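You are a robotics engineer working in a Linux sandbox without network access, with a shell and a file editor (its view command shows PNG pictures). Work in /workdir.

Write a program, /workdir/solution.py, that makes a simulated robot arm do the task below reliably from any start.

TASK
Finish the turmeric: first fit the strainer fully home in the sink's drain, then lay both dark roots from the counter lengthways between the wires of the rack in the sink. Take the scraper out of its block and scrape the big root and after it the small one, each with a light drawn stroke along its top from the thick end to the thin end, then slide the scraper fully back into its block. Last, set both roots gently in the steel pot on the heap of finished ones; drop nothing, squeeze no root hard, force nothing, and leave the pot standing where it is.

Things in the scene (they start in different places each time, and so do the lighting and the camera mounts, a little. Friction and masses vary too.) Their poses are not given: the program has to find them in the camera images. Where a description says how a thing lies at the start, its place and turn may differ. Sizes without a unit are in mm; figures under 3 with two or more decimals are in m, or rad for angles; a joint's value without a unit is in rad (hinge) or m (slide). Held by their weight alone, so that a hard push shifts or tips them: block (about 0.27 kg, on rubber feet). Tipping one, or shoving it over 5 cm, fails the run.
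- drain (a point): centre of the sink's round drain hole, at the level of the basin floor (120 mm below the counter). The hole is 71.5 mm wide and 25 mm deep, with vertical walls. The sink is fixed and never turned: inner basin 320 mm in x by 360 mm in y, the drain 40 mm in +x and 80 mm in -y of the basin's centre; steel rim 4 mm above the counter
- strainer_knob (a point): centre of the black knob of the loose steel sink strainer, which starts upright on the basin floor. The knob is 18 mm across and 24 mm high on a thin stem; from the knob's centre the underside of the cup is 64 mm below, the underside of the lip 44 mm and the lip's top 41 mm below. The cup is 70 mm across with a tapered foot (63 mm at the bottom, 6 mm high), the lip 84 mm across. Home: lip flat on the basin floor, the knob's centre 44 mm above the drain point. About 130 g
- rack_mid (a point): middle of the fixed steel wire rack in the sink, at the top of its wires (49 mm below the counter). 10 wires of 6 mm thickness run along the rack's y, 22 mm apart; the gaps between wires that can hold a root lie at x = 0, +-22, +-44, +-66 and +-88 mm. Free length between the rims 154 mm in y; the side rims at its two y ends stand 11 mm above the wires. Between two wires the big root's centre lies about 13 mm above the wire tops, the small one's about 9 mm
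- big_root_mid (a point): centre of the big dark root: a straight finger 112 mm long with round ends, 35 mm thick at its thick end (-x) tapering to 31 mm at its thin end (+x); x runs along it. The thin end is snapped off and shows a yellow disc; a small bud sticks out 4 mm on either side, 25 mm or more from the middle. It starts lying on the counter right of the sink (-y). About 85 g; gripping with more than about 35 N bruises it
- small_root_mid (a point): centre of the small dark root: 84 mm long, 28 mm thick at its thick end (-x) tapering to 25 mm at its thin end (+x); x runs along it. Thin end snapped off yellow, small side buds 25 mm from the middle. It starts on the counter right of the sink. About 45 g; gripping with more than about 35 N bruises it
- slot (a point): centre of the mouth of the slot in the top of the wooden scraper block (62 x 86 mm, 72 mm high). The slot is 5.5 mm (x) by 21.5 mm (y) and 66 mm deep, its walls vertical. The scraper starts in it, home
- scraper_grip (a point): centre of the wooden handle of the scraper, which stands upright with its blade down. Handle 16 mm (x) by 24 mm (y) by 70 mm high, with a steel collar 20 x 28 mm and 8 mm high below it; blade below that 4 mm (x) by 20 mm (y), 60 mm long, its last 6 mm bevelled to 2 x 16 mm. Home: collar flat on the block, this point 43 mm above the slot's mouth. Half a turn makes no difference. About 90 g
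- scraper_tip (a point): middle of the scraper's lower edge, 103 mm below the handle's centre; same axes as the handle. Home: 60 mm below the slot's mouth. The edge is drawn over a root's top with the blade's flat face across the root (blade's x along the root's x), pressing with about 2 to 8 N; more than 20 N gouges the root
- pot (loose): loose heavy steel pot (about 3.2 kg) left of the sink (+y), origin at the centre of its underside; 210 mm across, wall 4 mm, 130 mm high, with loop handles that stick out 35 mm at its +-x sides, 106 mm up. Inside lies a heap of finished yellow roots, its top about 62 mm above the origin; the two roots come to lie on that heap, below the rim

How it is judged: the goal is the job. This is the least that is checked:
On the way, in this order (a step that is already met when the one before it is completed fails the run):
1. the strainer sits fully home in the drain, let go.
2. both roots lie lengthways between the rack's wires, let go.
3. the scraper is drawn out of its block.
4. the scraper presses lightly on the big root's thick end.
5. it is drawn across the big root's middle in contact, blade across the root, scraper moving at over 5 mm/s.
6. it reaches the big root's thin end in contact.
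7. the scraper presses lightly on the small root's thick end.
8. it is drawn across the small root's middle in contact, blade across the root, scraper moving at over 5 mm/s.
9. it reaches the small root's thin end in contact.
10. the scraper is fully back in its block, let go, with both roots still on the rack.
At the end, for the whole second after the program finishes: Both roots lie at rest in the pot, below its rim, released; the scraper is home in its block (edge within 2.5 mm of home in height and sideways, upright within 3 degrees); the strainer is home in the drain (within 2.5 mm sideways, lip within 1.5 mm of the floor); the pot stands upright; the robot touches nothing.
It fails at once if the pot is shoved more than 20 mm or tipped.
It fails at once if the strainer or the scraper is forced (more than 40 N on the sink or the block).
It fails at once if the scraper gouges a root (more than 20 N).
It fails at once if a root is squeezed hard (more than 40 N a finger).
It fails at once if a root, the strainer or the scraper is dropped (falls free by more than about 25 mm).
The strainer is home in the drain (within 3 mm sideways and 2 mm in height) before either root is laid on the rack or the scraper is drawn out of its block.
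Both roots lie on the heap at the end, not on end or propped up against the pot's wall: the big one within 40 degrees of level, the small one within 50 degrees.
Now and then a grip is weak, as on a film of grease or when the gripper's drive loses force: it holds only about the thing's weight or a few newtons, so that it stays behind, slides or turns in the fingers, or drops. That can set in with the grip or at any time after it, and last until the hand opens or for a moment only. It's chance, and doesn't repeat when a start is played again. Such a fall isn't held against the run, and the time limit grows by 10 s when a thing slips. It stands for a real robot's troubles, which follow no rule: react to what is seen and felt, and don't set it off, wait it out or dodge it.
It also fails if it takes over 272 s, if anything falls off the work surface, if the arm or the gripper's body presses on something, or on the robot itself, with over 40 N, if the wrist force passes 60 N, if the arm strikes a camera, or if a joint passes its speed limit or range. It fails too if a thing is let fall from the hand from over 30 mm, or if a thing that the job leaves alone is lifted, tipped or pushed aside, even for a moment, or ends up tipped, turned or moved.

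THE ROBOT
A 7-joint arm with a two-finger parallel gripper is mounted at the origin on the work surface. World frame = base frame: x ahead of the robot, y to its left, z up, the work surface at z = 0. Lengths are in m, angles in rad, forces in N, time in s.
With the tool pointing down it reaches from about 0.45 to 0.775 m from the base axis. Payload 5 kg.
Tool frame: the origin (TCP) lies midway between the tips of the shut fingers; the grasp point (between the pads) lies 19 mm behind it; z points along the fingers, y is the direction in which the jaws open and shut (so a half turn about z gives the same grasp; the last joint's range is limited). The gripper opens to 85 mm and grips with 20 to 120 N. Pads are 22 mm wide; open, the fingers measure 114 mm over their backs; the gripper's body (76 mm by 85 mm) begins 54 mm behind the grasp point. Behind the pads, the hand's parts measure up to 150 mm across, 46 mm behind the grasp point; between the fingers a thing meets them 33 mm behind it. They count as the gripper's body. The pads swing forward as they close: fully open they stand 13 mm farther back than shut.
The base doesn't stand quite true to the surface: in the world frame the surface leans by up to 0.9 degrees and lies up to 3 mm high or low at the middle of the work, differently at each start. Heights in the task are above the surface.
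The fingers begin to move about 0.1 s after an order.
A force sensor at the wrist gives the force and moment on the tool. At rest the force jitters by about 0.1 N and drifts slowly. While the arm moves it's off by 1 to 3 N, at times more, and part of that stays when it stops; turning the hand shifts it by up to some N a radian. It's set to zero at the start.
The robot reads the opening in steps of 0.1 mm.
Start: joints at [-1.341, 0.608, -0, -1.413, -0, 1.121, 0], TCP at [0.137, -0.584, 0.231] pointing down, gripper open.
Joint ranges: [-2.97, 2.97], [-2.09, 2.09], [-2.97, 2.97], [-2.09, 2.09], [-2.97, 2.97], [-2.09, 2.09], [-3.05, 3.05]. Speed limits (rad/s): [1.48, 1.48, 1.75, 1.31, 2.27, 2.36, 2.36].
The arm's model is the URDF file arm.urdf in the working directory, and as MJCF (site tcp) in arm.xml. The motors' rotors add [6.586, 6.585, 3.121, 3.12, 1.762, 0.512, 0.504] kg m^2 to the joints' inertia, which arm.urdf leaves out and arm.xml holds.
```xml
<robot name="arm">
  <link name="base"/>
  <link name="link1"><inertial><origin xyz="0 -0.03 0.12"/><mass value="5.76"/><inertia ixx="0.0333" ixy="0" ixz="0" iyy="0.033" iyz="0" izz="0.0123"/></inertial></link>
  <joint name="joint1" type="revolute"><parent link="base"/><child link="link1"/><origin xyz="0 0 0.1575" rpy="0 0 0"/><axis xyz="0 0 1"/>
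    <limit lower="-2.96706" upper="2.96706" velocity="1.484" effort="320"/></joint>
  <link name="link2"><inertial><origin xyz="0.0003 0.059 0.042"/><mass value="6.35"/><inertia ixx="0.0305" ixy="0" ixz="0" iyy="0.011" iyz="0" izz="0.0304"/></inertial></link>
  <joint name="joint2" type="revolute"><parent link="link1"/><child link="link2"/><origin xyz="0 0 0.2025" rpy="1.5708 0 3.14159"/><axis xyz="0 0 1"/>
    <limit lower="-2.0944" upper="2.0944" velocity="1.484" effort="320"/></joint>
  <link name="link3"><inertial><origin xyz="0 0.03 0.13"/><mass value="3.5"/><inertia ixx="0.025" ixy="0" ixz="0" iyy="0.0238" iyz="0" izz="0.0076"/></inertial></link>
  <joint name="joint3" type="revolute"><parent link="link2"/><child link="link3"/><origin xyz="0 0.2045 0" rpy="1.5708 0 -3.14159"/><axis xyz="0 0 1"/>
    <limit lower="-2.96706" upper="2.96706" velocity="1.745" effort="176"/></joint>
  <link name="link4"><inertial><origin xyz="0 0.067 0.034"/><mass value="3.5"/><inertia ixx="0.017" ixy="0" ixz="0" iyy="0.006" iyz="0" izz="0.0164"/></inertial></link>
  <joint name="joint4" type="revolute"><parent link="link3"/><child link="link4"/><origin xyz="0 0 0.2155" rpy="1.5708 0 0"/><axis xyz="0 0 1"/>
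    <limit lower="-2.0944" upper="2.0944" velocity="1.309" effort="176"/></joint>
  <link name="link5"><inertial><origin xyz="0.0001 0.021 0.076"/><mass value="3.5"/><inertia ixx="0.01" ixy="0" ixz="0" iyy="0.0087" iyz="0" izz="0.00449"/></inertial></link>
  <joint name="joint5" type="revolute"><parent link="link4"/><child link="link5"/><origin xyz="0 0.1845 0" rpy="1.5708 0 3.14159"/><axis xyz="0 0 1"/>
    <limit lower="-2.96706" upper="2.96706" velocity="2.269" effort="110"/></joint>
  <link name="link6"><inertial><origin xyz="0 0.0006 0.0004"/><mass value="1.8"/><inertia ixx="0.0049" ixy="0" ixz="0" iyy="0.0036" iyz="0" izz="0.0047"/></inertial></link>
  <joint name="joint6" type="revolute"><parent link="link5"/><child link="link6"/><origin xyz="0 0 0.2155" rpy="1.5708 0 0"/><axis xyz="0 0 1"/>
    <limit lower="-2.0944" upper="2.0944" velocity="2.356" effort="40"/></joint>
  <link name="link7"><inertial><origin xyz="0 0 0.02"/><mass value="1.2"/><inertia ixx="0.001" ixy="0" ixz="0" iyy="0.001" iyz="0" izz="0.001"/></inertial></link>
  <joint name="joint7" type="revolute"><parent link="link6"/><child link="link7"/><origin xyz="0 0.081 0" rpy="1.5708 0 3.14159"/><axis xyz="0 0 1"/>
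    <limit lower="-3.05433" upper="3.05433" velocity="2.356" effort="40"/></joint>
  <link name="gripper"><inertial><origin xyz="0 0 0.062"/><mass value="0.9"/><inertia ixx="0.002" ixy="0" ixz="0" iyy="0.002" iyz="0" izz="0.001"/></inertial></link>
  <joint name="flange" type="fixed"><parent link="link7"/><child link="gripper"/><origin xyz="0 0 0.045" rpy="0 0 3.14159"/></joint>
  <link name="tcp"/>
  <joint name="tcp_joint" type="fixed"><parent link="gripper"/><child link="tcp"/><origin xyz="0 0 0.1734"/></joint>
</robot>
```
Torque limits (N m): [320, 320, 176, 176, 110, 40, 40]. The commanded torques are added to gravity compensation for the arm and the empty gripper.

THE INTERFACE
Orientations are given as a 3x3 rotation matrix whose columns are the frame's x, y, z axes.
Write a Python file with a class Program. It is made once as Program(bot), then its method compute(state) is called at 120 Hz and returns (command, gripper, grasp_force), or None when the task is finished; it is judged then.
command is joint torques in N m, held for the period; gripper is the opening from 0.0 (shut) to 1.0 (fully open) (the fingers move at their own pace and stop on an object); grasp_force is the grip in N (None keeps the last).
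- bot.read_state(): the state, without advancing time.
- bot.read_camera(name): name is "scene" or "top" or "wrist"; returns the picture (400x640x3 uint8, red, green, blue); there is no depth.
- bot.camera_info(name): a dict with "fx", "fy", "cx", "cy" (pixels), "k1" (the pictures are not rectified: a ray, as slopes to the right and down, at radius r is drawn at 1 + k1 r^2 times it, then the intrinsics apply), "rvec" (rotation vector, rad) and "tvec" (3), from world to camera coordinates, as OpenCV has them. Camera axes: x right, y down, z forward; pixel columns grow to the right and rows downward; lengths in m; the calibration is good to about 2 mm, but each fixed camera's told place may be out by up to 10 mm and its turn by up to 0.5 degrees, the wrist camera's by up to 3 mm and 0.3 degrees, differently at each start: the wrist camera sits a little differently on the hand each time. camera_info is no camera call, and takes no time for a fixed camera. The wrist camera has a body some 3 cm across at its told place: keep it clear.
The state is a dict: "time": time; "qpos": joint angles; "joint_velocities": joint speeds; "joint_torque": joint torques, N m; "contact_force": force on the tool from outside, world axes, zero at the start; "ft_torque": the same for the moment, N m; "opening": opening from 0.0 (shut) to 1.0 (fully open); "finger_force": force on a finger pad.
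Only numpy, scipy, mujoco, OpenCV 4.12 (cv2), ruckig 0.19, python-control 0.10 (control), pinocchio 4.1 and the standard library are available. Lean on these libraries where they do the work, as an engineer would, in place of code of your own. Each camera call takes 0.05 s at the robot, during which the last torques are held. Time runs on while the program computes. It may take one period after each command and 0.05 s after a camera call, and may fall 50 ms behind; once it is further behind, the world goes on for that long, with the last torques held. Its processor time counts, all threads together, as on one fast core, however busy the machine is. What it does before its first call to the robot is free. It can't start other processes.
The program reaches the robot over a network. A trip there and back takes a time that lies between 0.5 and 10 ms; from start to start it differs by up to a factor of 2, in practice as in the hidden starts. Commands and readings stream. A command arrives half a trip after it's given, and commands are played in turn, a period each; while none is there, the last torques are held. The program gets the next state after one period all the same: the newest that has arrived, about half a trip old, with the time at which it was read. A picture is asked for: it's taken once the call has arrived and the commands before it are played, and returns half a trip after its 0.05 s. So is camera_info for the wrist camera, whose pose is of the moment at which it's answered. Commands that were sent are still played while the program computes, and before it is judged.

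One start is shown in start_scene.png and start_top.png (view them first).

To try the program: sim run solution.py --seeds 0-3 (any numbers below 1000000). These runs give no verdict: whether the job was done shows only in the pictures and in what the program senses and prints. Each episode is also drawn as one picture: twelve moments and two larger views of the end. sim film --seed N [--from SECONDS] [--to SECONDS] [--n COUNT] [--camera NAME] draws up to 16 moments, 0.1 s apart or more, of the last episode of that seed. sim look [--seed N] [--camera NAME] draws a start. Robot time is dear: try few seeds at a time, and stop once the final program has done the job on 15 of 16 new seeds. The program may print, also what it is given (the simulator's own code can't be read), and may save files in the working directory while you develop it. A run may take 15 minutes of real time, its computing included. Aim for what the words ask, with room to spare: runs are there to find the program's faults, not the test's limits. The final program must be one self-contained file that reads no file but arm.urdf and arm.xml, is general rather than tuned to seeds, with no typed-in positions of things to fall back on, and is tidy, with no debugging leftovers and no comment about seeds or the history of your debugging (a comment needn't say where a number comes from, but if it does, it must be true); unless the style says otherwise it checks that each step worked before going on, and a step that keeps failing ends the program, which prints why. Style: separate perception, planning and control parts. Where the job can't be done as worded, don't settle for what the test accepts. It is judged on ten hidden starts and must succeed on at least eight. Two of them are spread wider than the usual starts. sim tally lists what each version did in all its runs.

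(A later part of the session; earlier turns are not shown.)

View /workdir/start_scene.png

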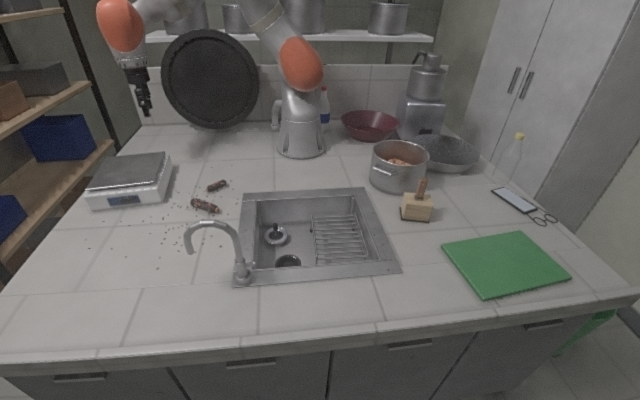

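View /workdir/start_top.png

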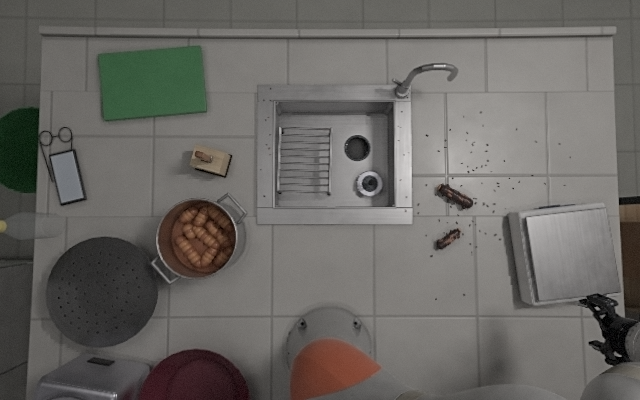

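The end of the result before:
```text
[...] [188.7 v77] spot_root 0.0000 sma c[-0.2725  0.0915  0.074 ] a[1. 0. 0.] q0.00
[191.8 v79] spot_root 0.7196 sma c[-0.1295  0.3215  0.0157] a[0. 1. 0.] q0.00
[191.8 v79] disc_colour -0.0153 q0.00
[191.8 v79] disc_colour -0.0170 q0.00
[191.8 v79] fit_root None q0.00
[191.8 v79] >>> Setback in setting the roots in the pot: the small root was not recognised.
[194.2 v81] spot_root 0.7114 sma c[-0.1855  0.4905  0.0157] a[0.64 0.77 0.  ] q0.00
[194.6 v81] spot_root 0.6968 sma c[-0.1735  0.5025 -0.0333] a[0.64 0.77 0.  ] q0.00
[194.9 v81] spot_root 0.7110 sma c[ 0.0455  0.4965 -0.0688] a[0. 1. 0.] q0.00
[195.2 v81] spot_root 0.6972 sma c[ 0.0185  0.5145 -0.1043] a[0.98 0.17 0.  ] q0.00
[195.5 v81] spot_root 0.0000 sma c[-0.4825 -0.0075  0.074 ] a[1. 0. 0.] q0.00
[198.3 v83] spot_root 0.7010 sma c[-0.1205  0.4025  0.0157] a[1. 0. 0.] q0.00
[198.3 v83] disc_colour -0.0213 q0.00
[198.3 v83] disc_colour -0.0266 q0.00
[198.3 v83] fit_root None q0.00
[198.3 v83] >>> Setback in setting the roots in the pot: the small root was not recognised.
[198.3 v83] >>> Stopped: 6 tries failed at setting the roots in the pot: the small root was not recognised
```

```bash
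cd /workdir && dev/py - <<'E'
from lib import *
L,V=load(8890);o=[]
for k in (41,48,54,55):
    v=V[k];o.append(v)
import copy
for k in (41,48,54,55):
    w=copy.copy(V[k]);w.draw=np.uint8(np.dstack([V[k].dull]*3)*255);o.append(w)
sheet(o,4,crop=(20,380,50,580),z=.95)
sheet([V[47],V[48],V[54],V[55]],2,out='dev/p.png',crop=(70,300,140,480),z=2.6)
E
cat > dev/potset.py <<'E'
from lib import *
import re
S=[]
for f in sorted(glob.glob('dev/data/*.txt')):
    s=open(f).read()
    if 'fit_pot' not in s:continue
    i=os.path.basename(f)[:-4];L,V=load(i)
    k0,pot=re.findall(r'v(\d+)\] fit_pot \[(.*?)\]',s)[-1];pot=np.array(pot.split(),float);post=s.split('fit_pot')[-1]
    ks=sorted({int(k) for k in re.findall(r'v(\d+)\] spot_root',post)})
    for k in ks:
        if k<len(V) and abs(V[k].tool.p[2]-pot[2]-.05)<.003:
            m=(L[:,0]<V[k].t)&(L[:,-1]>0);tcp=L[m][-1,4:7]
            S.append(dict(id=i,k=k,pot=pot,tcp=tcp,R=V[k-2].tool.R,log=[l for l in post.split('\n') if 'v%d]'%k in l and 'disc' not in l],views=[(v.image,v.lens,(v.camera.p,v.camera.R),(v.tool.p,v.tool.R),v.opening) for v in (V[k-1],V[k],V[int(k0)])]))
pickle.dump(S,open('dev/potset.pkl','wb'));print(len(S))
for s in S:print(s['id'],s['k'],(s['tcp']-s['pot']+.13*UP).round(3),[re.sub(r'.*spot_root (....).*|.*fit_root (?:... c.* (\S+) *\] a.* (\S+) *\]|None) (q.*)',r'\1\2 \3 \4',l).strip() for l in s['log'] if 'root ' in l and '>>>' not in l])
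E
dev/py dev/potset.py
```

View /workdir/dev/m.png

View /workdir/dev/p.png

```text
72
109 46 [-0.021  0.019  0.066] ['0.73', '0.0818 0.14 q0.74']
109 53 [ 0.025 -0.026  0.06 ] ['0.72', '0.0784 0.16 q0.69', '0.47', '0.0712 0.2 q0.60']
1243 50 [-0.02   0.019  0.065] ['0.75', '0.0854 -0.16 q0.47']
1243 57 [ 0.019 -0.021  0.065] ['0.72', '0.0863 -0.2 q0.47', '0.43', '0.0756 0. q0.38']
1798 46 [-0.021  0.018  0.064] ['0.71', '0.073 -0.14 q0.70']
1798 53 [ 0.019 -0.021  0.066] ['0.71', '0.0737 -0. q0.76', '0.41', 'q0.41']
2258 49 [-0.022  0.02   0.067] ['0.86', '0.0822 0. q0.88']
2258 56 [ 0.03  -0.023  0.065] ['0.85', '0.0835 0. q0.68', '0.90', '0.0792 0. q0.77']
229 54 [-0.022  0.021  0.066] ['0.82', '0.08 -0. q0.82']
229 61 [ 0.019 -0.023  0.065] ['0.81', '0.0799 -0. q0.77', '0.67', '0.0662 -0.46 q0.66']
2297 46 [-0.022  0.018  0.066] ['0.74', '0.0823 -0. q0.71']
2297 53 [ 0.025 -0.026  0.062] ['0.74', '0.0791 0. q0.78', '0.57', '0.0709 -0.2 q0.68']
2503 50 [-0.023  0.019  0.066] ['0.87', '0.0747 0. q0.82']
2503 57 [ 0.021 -0.022  0.066] ['0.87', '0.075 0. q0.84', '0.88', '0.0699 0.19 q0.79']
2574 46 [-0.02   0.02   0.065] ['0.54', 'q0.41']
2574 53 [ 0.017 -0.022  0.064] ['0.55', '0.0735 0. q0.71', '0.33', 'q0.40']
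3036 61 [-0.014  0.026  0.073] ['0.77', '0.0737 -0. q0.73']
3036 71 [ 0.018 -0.021  0.17 ] ['0.83', '0.0726 -0. q0.81', '0.74', '0.0686 0.31 q0.82']
3349 48 [-0.022  0.02   0.064] ['0.84', '0.0735 -0. q0.77']
3349 55 [ 0.019 -0.023  0.066] ['0.83', '0.073 -0. q0.81', '0.70', '0.0685 -0.38 q0.72']
3768 46 [-0.022  0.02   0.062] ['0.83', '0.0736 -0.21 q0.77']
3768 53 [ 0.025 -0.023  0.066] ['0.85', '0.073 -0.16 q0.65', '0.87', '0.0698 -0. q0.74']
3840 50 [-0.021  0.018  0.064] ['0.68', 'q0.41']
3840 57 [ 0.018 -0.021  0.065] ['0.67', '0.0836 0. q0.48', '0.40', 'q0.44']
3871 52 [-0.022  0.018  0.064] ['0.79', '0.0841 -0. q0.75']
3871 58 [ 0.019 -0.021  0.17 ] ['0.23', '0.24', '0.19', '0.19', '0.74']
3871 62 [ 0.019 -0.021  0.17 ] ['0.81', '0.0783 0. q0.76', '0.84', '0.0687 -0.36 q0.89']
4061 62 [-0.022  0.02   0.063] ['0.84', '0.0814 -0. q0.79']
4061 69 [ 0.019 -0.023  0.065] ['0.83', '0.082 0. q0.76', '0.60', '0.0691 0.33 q0.53']
4747 48 [-0.022  0.02   0.064] ['0.83', '0.0718 -0. q0.78']
4747 55 [ 0.02  -0.023  0.066] ['0.84', '0.0714 -0. q0.76', '0.85', '0.0679 0.17 q0.77']
5066 46 [-0.02   0.02   0.065] ['0.76', '0.0836 -0. q0.76']
5066 53 [ 0.018 -0.021  0.069] ['0.77', '0.0845 -0.15 q0.65', '0.50', '0.0781 -0. q0.47']
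509 46 [-0.02   0.019  0.072] ['0.75', '0.0791 0.2 q0.74']
509 53 [ 0.017 -0.022  0.066] ['0.78', '0.0791 0.18 q0.77', '0.70', '0.0771 -0.14 q0.59']
5205 46 [-0.021  0.019  0.066] ['0.72', '0.0818 -0. q0.65']
5205 53 [ 0.02  -0.02   0.063] ['0.72', '0.0793 -0. q0.52', '0.47', '0.0715 0. q0.55']
5298 62 [-0.021  0.018  0.063] ['0.82', '0.0758 -0. q0.69']
5298 69 [ 0.019 -0.021  0.065] ['0.81', '0.0763 -0. q0.69', '0.63', '0.0607 0.47 q0.56']
5490 52 [-0.02   0.019  0.064] ['0.70', '0.0764 -0.14 q0.72']
5490 59 [ 0.017 -0.022  0.065] ['0.68', '0.0768 -0. q0.64', '0.47', '0.063 0.52 q0.61']
5560 52 [-0.02   0.019  0.065] ['0.75', '0.0731 -0. q0.71']
5560 59 [ 0.018 -0.022  0.064] ['0.78', '0.0728 -0. q0.72', '0.70', '0.07 -0. q0.77']
5775 46 [-0.021  0.019  0.064] ['0.76', '0.0832 0. q0.70']
5775 53 [ 0.018 -0.021  0.066] ['0.74', '0.0833 -0. q0.65', '0.53', '0.0686 -0.42 q0.60']
588 63 [-0.021  0.018  0.063] ['0.70', '0.0728 0.06 q0.63']
588 70 [ 0.024 -0.027  0.066] ['0.70', '0.0734 0.03 q0.67', '0.48', '0.0579 -0.46 q0.61']
6229 51 [-0.02   0.02   0.169] ['0.06', '0.04', '0.02', '0.01', '0.77']
6229 55 [-0.02   0.02   0.169] ['0.15', '0.17', '0.14', '0.14', '0.82']
6229 59 [-0.02   0.02   0.169] ['0.14', '0.16', '0.14', '0.13', '0.82']
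6229 63 [-0.02   0.02   0.169] ['0.14', '0.16', '0.14', '0.13', '0.82']
6229 67 [-0.02   0.02   0.169] ['0.14', '0.16', '0.14', '0.13', '0.82']
673 46 [-0.023  0.019  0.065] ['0.89', '0.0775 0. q0.77']
673 53 [ 0.02  -0.022  0.064] ['0.85', '0.0764 0.16 q0.67', '0.89', '0.0728 0. q0.60']
7331 58 [-0.022  0.02   0.063] ['0.87', '0.0723 -0. q0.80']
7331 65 [ 0.019 -0.023  0.065] ['0.86', '0.0729 -0. q0.73', '0.77', '0.0605 0.5 q0.88']
7750 52 [-0.021  0.018  0.063] ['0.68']
7750 58 [-0.021  0.018  0.063] ['0.72', '0.0683 -0.32 q0.51']
8765 49 [-0.022  0.02   0.066] ['0.88', '0.0811 -0. q0.84']
8765 56 [ 0.02  -0.023  0.063] ['0.86', '0.0808 -0. q0.76', '0.70', '0.0761 -0.41 q0.70']
8890 48 [-0.024  0.018  0.065] ['0.71', '0.0771 -0.17 q0.52']
8890 55 [ 0.021 -0.021  0.061] ['0.72', '0.0761 -0.16 q0.59', '0.39']
9113 52 [-0.024  0.018  0.066] ['0.83', '0.0835 0. q0.70']
9113 59 [ 0.032 -0.02   0.065] ['0.73', '0.0874 0.19 q0.47', '0.78', '0.0801 0. q0.59']
9303 58 [-0.02   0.019  0.065] ['0.84', '0.0807 -0. q0.65']
9303 65 [ 0.017 -0.022  0.064] ['0.84', '0.0804 -0. q0.74', '0.67', '0.0702 0.36 q0.66']
9308 96 [-0.022  0.017  0.065] ['0.91', '0.0722 0. q0.83']
9308 103 [ 0.025 -0.026  0.066] ['0.84', '0.0727 0. q0.72', '0.81', '0.0654 -0.21 q0.58']
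9437 46 [-0.024  0.018  0.066] ['0.91', '0.0819 0. q0.80']
9437 53 [ 0.032 -0.02   0.065] ['0.82', '0.0798 0. q0.60', '0.83', '0.0767 0.15 q0.70']
9664 46 [-0.02   0.019  0.064] ['0.66', '0.0731 -0.18 q0.54']
9664 53 [ 0.023 -0.028  0.065] ['0.68', '0.0737 -0.25 q0.58', '0.52', 'q0.38']
```

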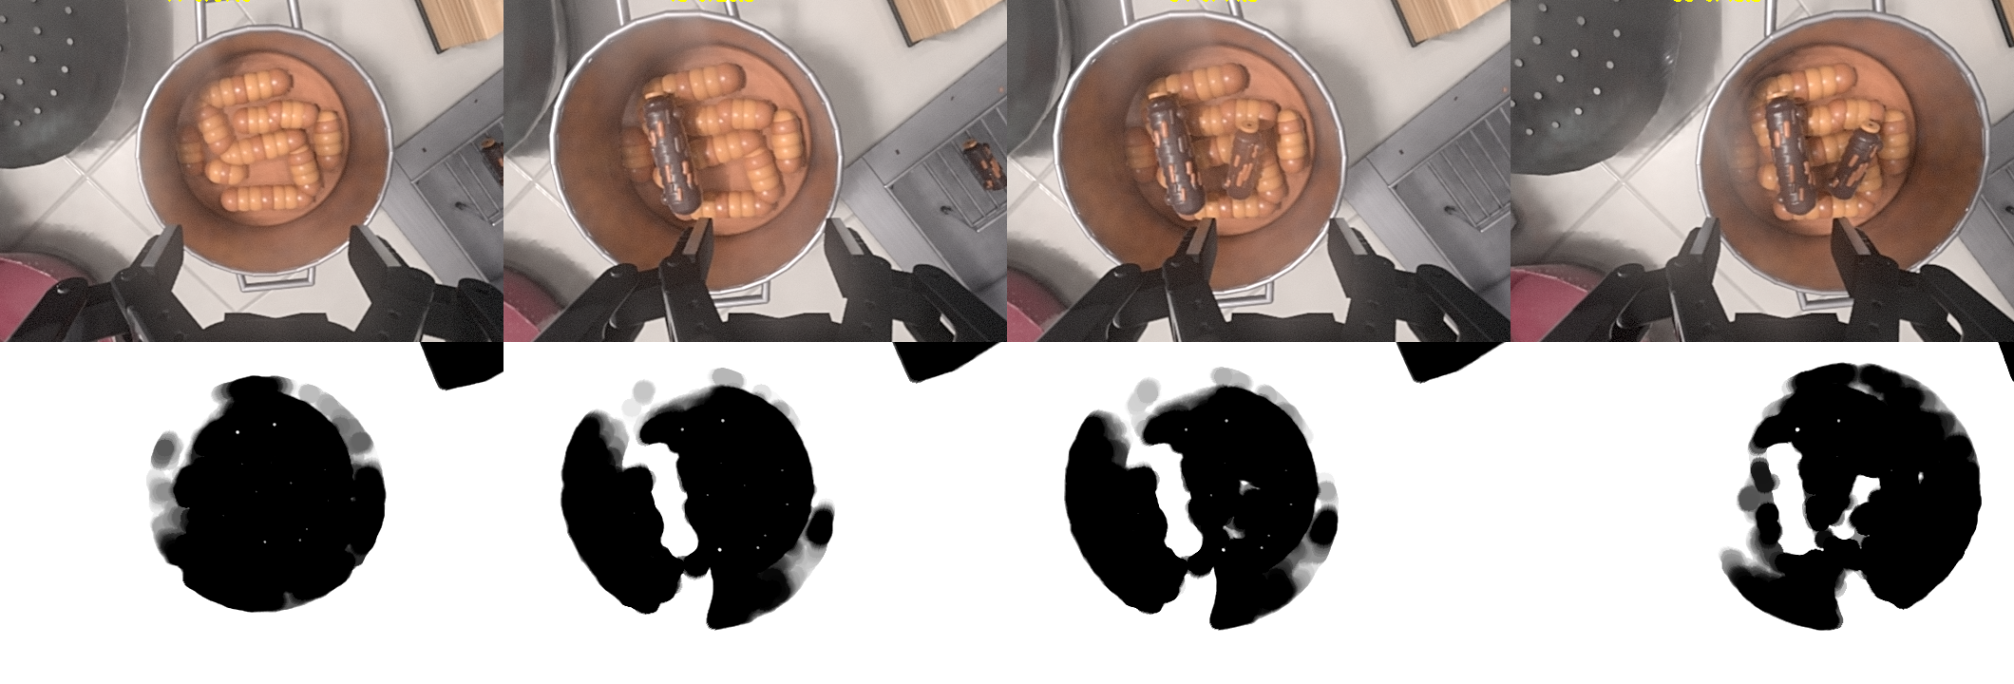

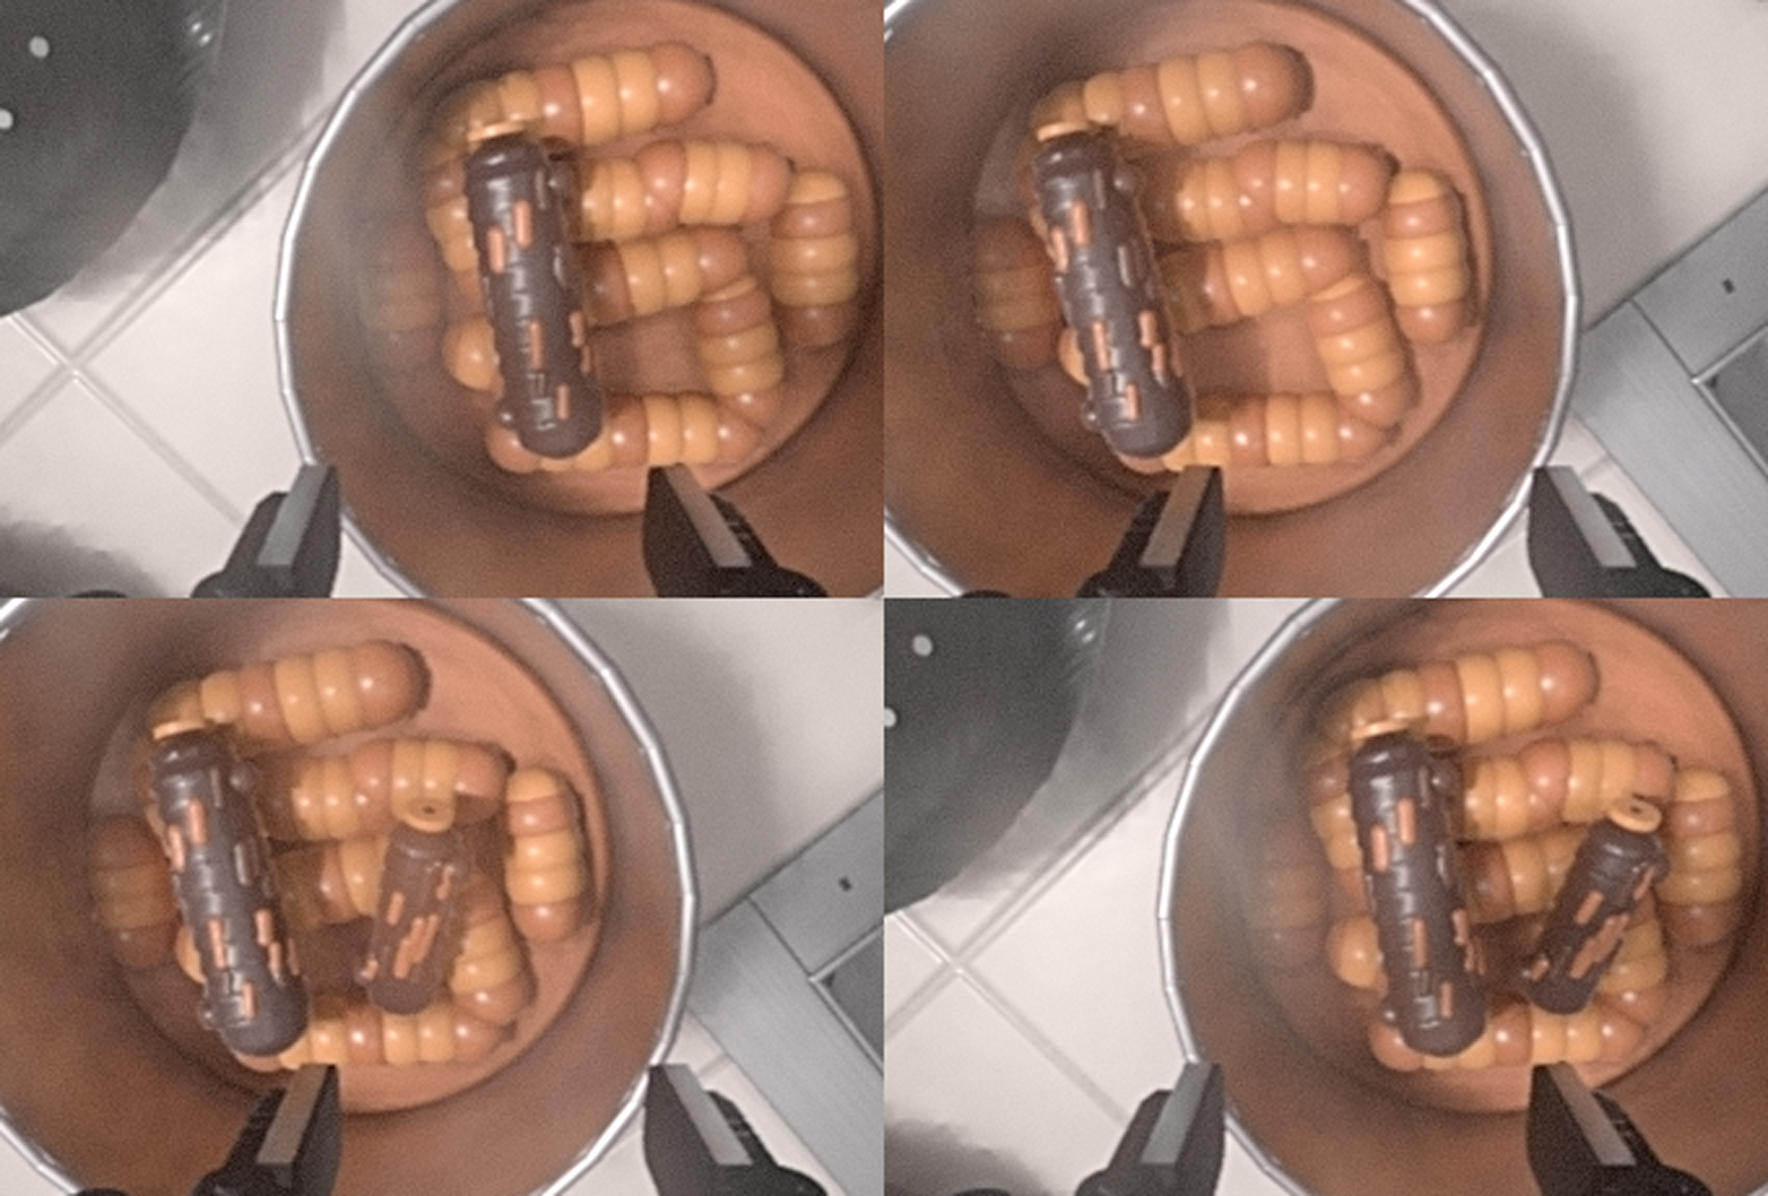

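```bash
cd /workdir && cat > dev/pl.py <<'E'
from lib import *
import re,copy,lib
S=pickle.load(open('dev/potset.pkl','rb'))
S=[s for s in S if s['tcp'][2]-s['pot'][2]<0 or (s['id'],s['k']) in (('3036',71),('3871',62))]
for s in S:
    s['v']=[View(im,l,Pose(*c),Pose(*T),op) for im,l,c,T,op in s['views']]
    for v in s['v']:v.draw=np.ascontiguousarray(v.image[...,::-1])
    s['roots']=[(BIG_ROOT if n=='big' else SMALL_ROOT).at(np.array(c.split(),float),unit(np.array(a.split(),float))) for n,c,a in re.findall(r'fit_root (...) c\[(.*?)\] a\[(.*?)\]','\n'.join(s['log']))]
    s['n']=sum('spot_root' in l for l in s['log'])
def crop(v,s,im,h=95):
    u=np.int32(v.project(s['pot']-.06*UP));return cv2.getRectSubPix(im,(2*h,2*h),(float(u[0]),float(u[1])))
def grid(ims,cols,out='dev/m.png'):
    while len(ims)%cols:ims.append(ims[0]*0)
    cv2.imwrite(out,np.vstack([np.hstack(ims[i:i+cols]) for i in range(0,len(ims),cols)]))
def grey(a):return np.uint8(np.dstack([np.clip(a,0,1)]*3)*255)
E
dev/py - <<'E'
from pl import *
X=[];Y=[]
for s in S:
    if len(s['roots'])<2:continue
    for v in s['v'][:2]:
        st=v.red>.06
        F=np.dstack([v.yellow/np.median(v.yellow[st]),v.red/np.median(v.red[st]),v.shade-np.median(v.shade[st])])
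        m=np.zeros((400,640),np.uint8);cv2.fillConvexPoly(m,np.int32(v.project(s['pot']-.06*UP+.09*RING)),1)
        for r in s['roots']:cv2.fillConvexPoly(m,cv2.convexHull(np.int32(root_outline(v,r,.004).uv)),0)
        for i,r in enumerate(s['roots']):cv2.fillConvexPoly(m,cv2.convexHull(np.int32(root_outline(v,r,-.002).uv)),2+i)
        m*=v.clear>0;X.append(F[m>0]);Y.append(m[m>0])
X=np.vstack(X);Y=np.concatenate(Y);ims=[]
R=[(-.2,1.8),(0,1.6),(-1,1)]
for a,b in((0,1),(0,2),(1,2)):
    H=[np.histogram2d(X[Y==c,b],X[Y==c,a],100,(R[b],R[a]))[0] for c in(2,1,3)]
    im=cv2.resize(np.uint8(np.dstack([np.clip(h/h.sum()*400,0,1)**.5 for h in H])*255),(600,600),interpolation=0);im[::60]=90;im[:,::60]=90;ims.append(im)
grid(ims,3,'dev/p.png')
ims=[]
for s in S:
    if s['n']==2 and s['id'] in '109 1243 1798 2574 3840 5066 5205 5490 588 8890 9664 5775 2258 4061'.split():
        for v in s['v'][:2]:
            st=v.red>.06
            ims+=[crop(v,s,v.draw),crop(v,s,grey(v.yellow/np.median(v.yellow[st])/1.5)),crop(v,s,grey(v.red/np.median(v.red[st])/1.5))]
grid(ims,12)
E
```

View /workdir/dev/m.png

View /workdir/dev/p.png

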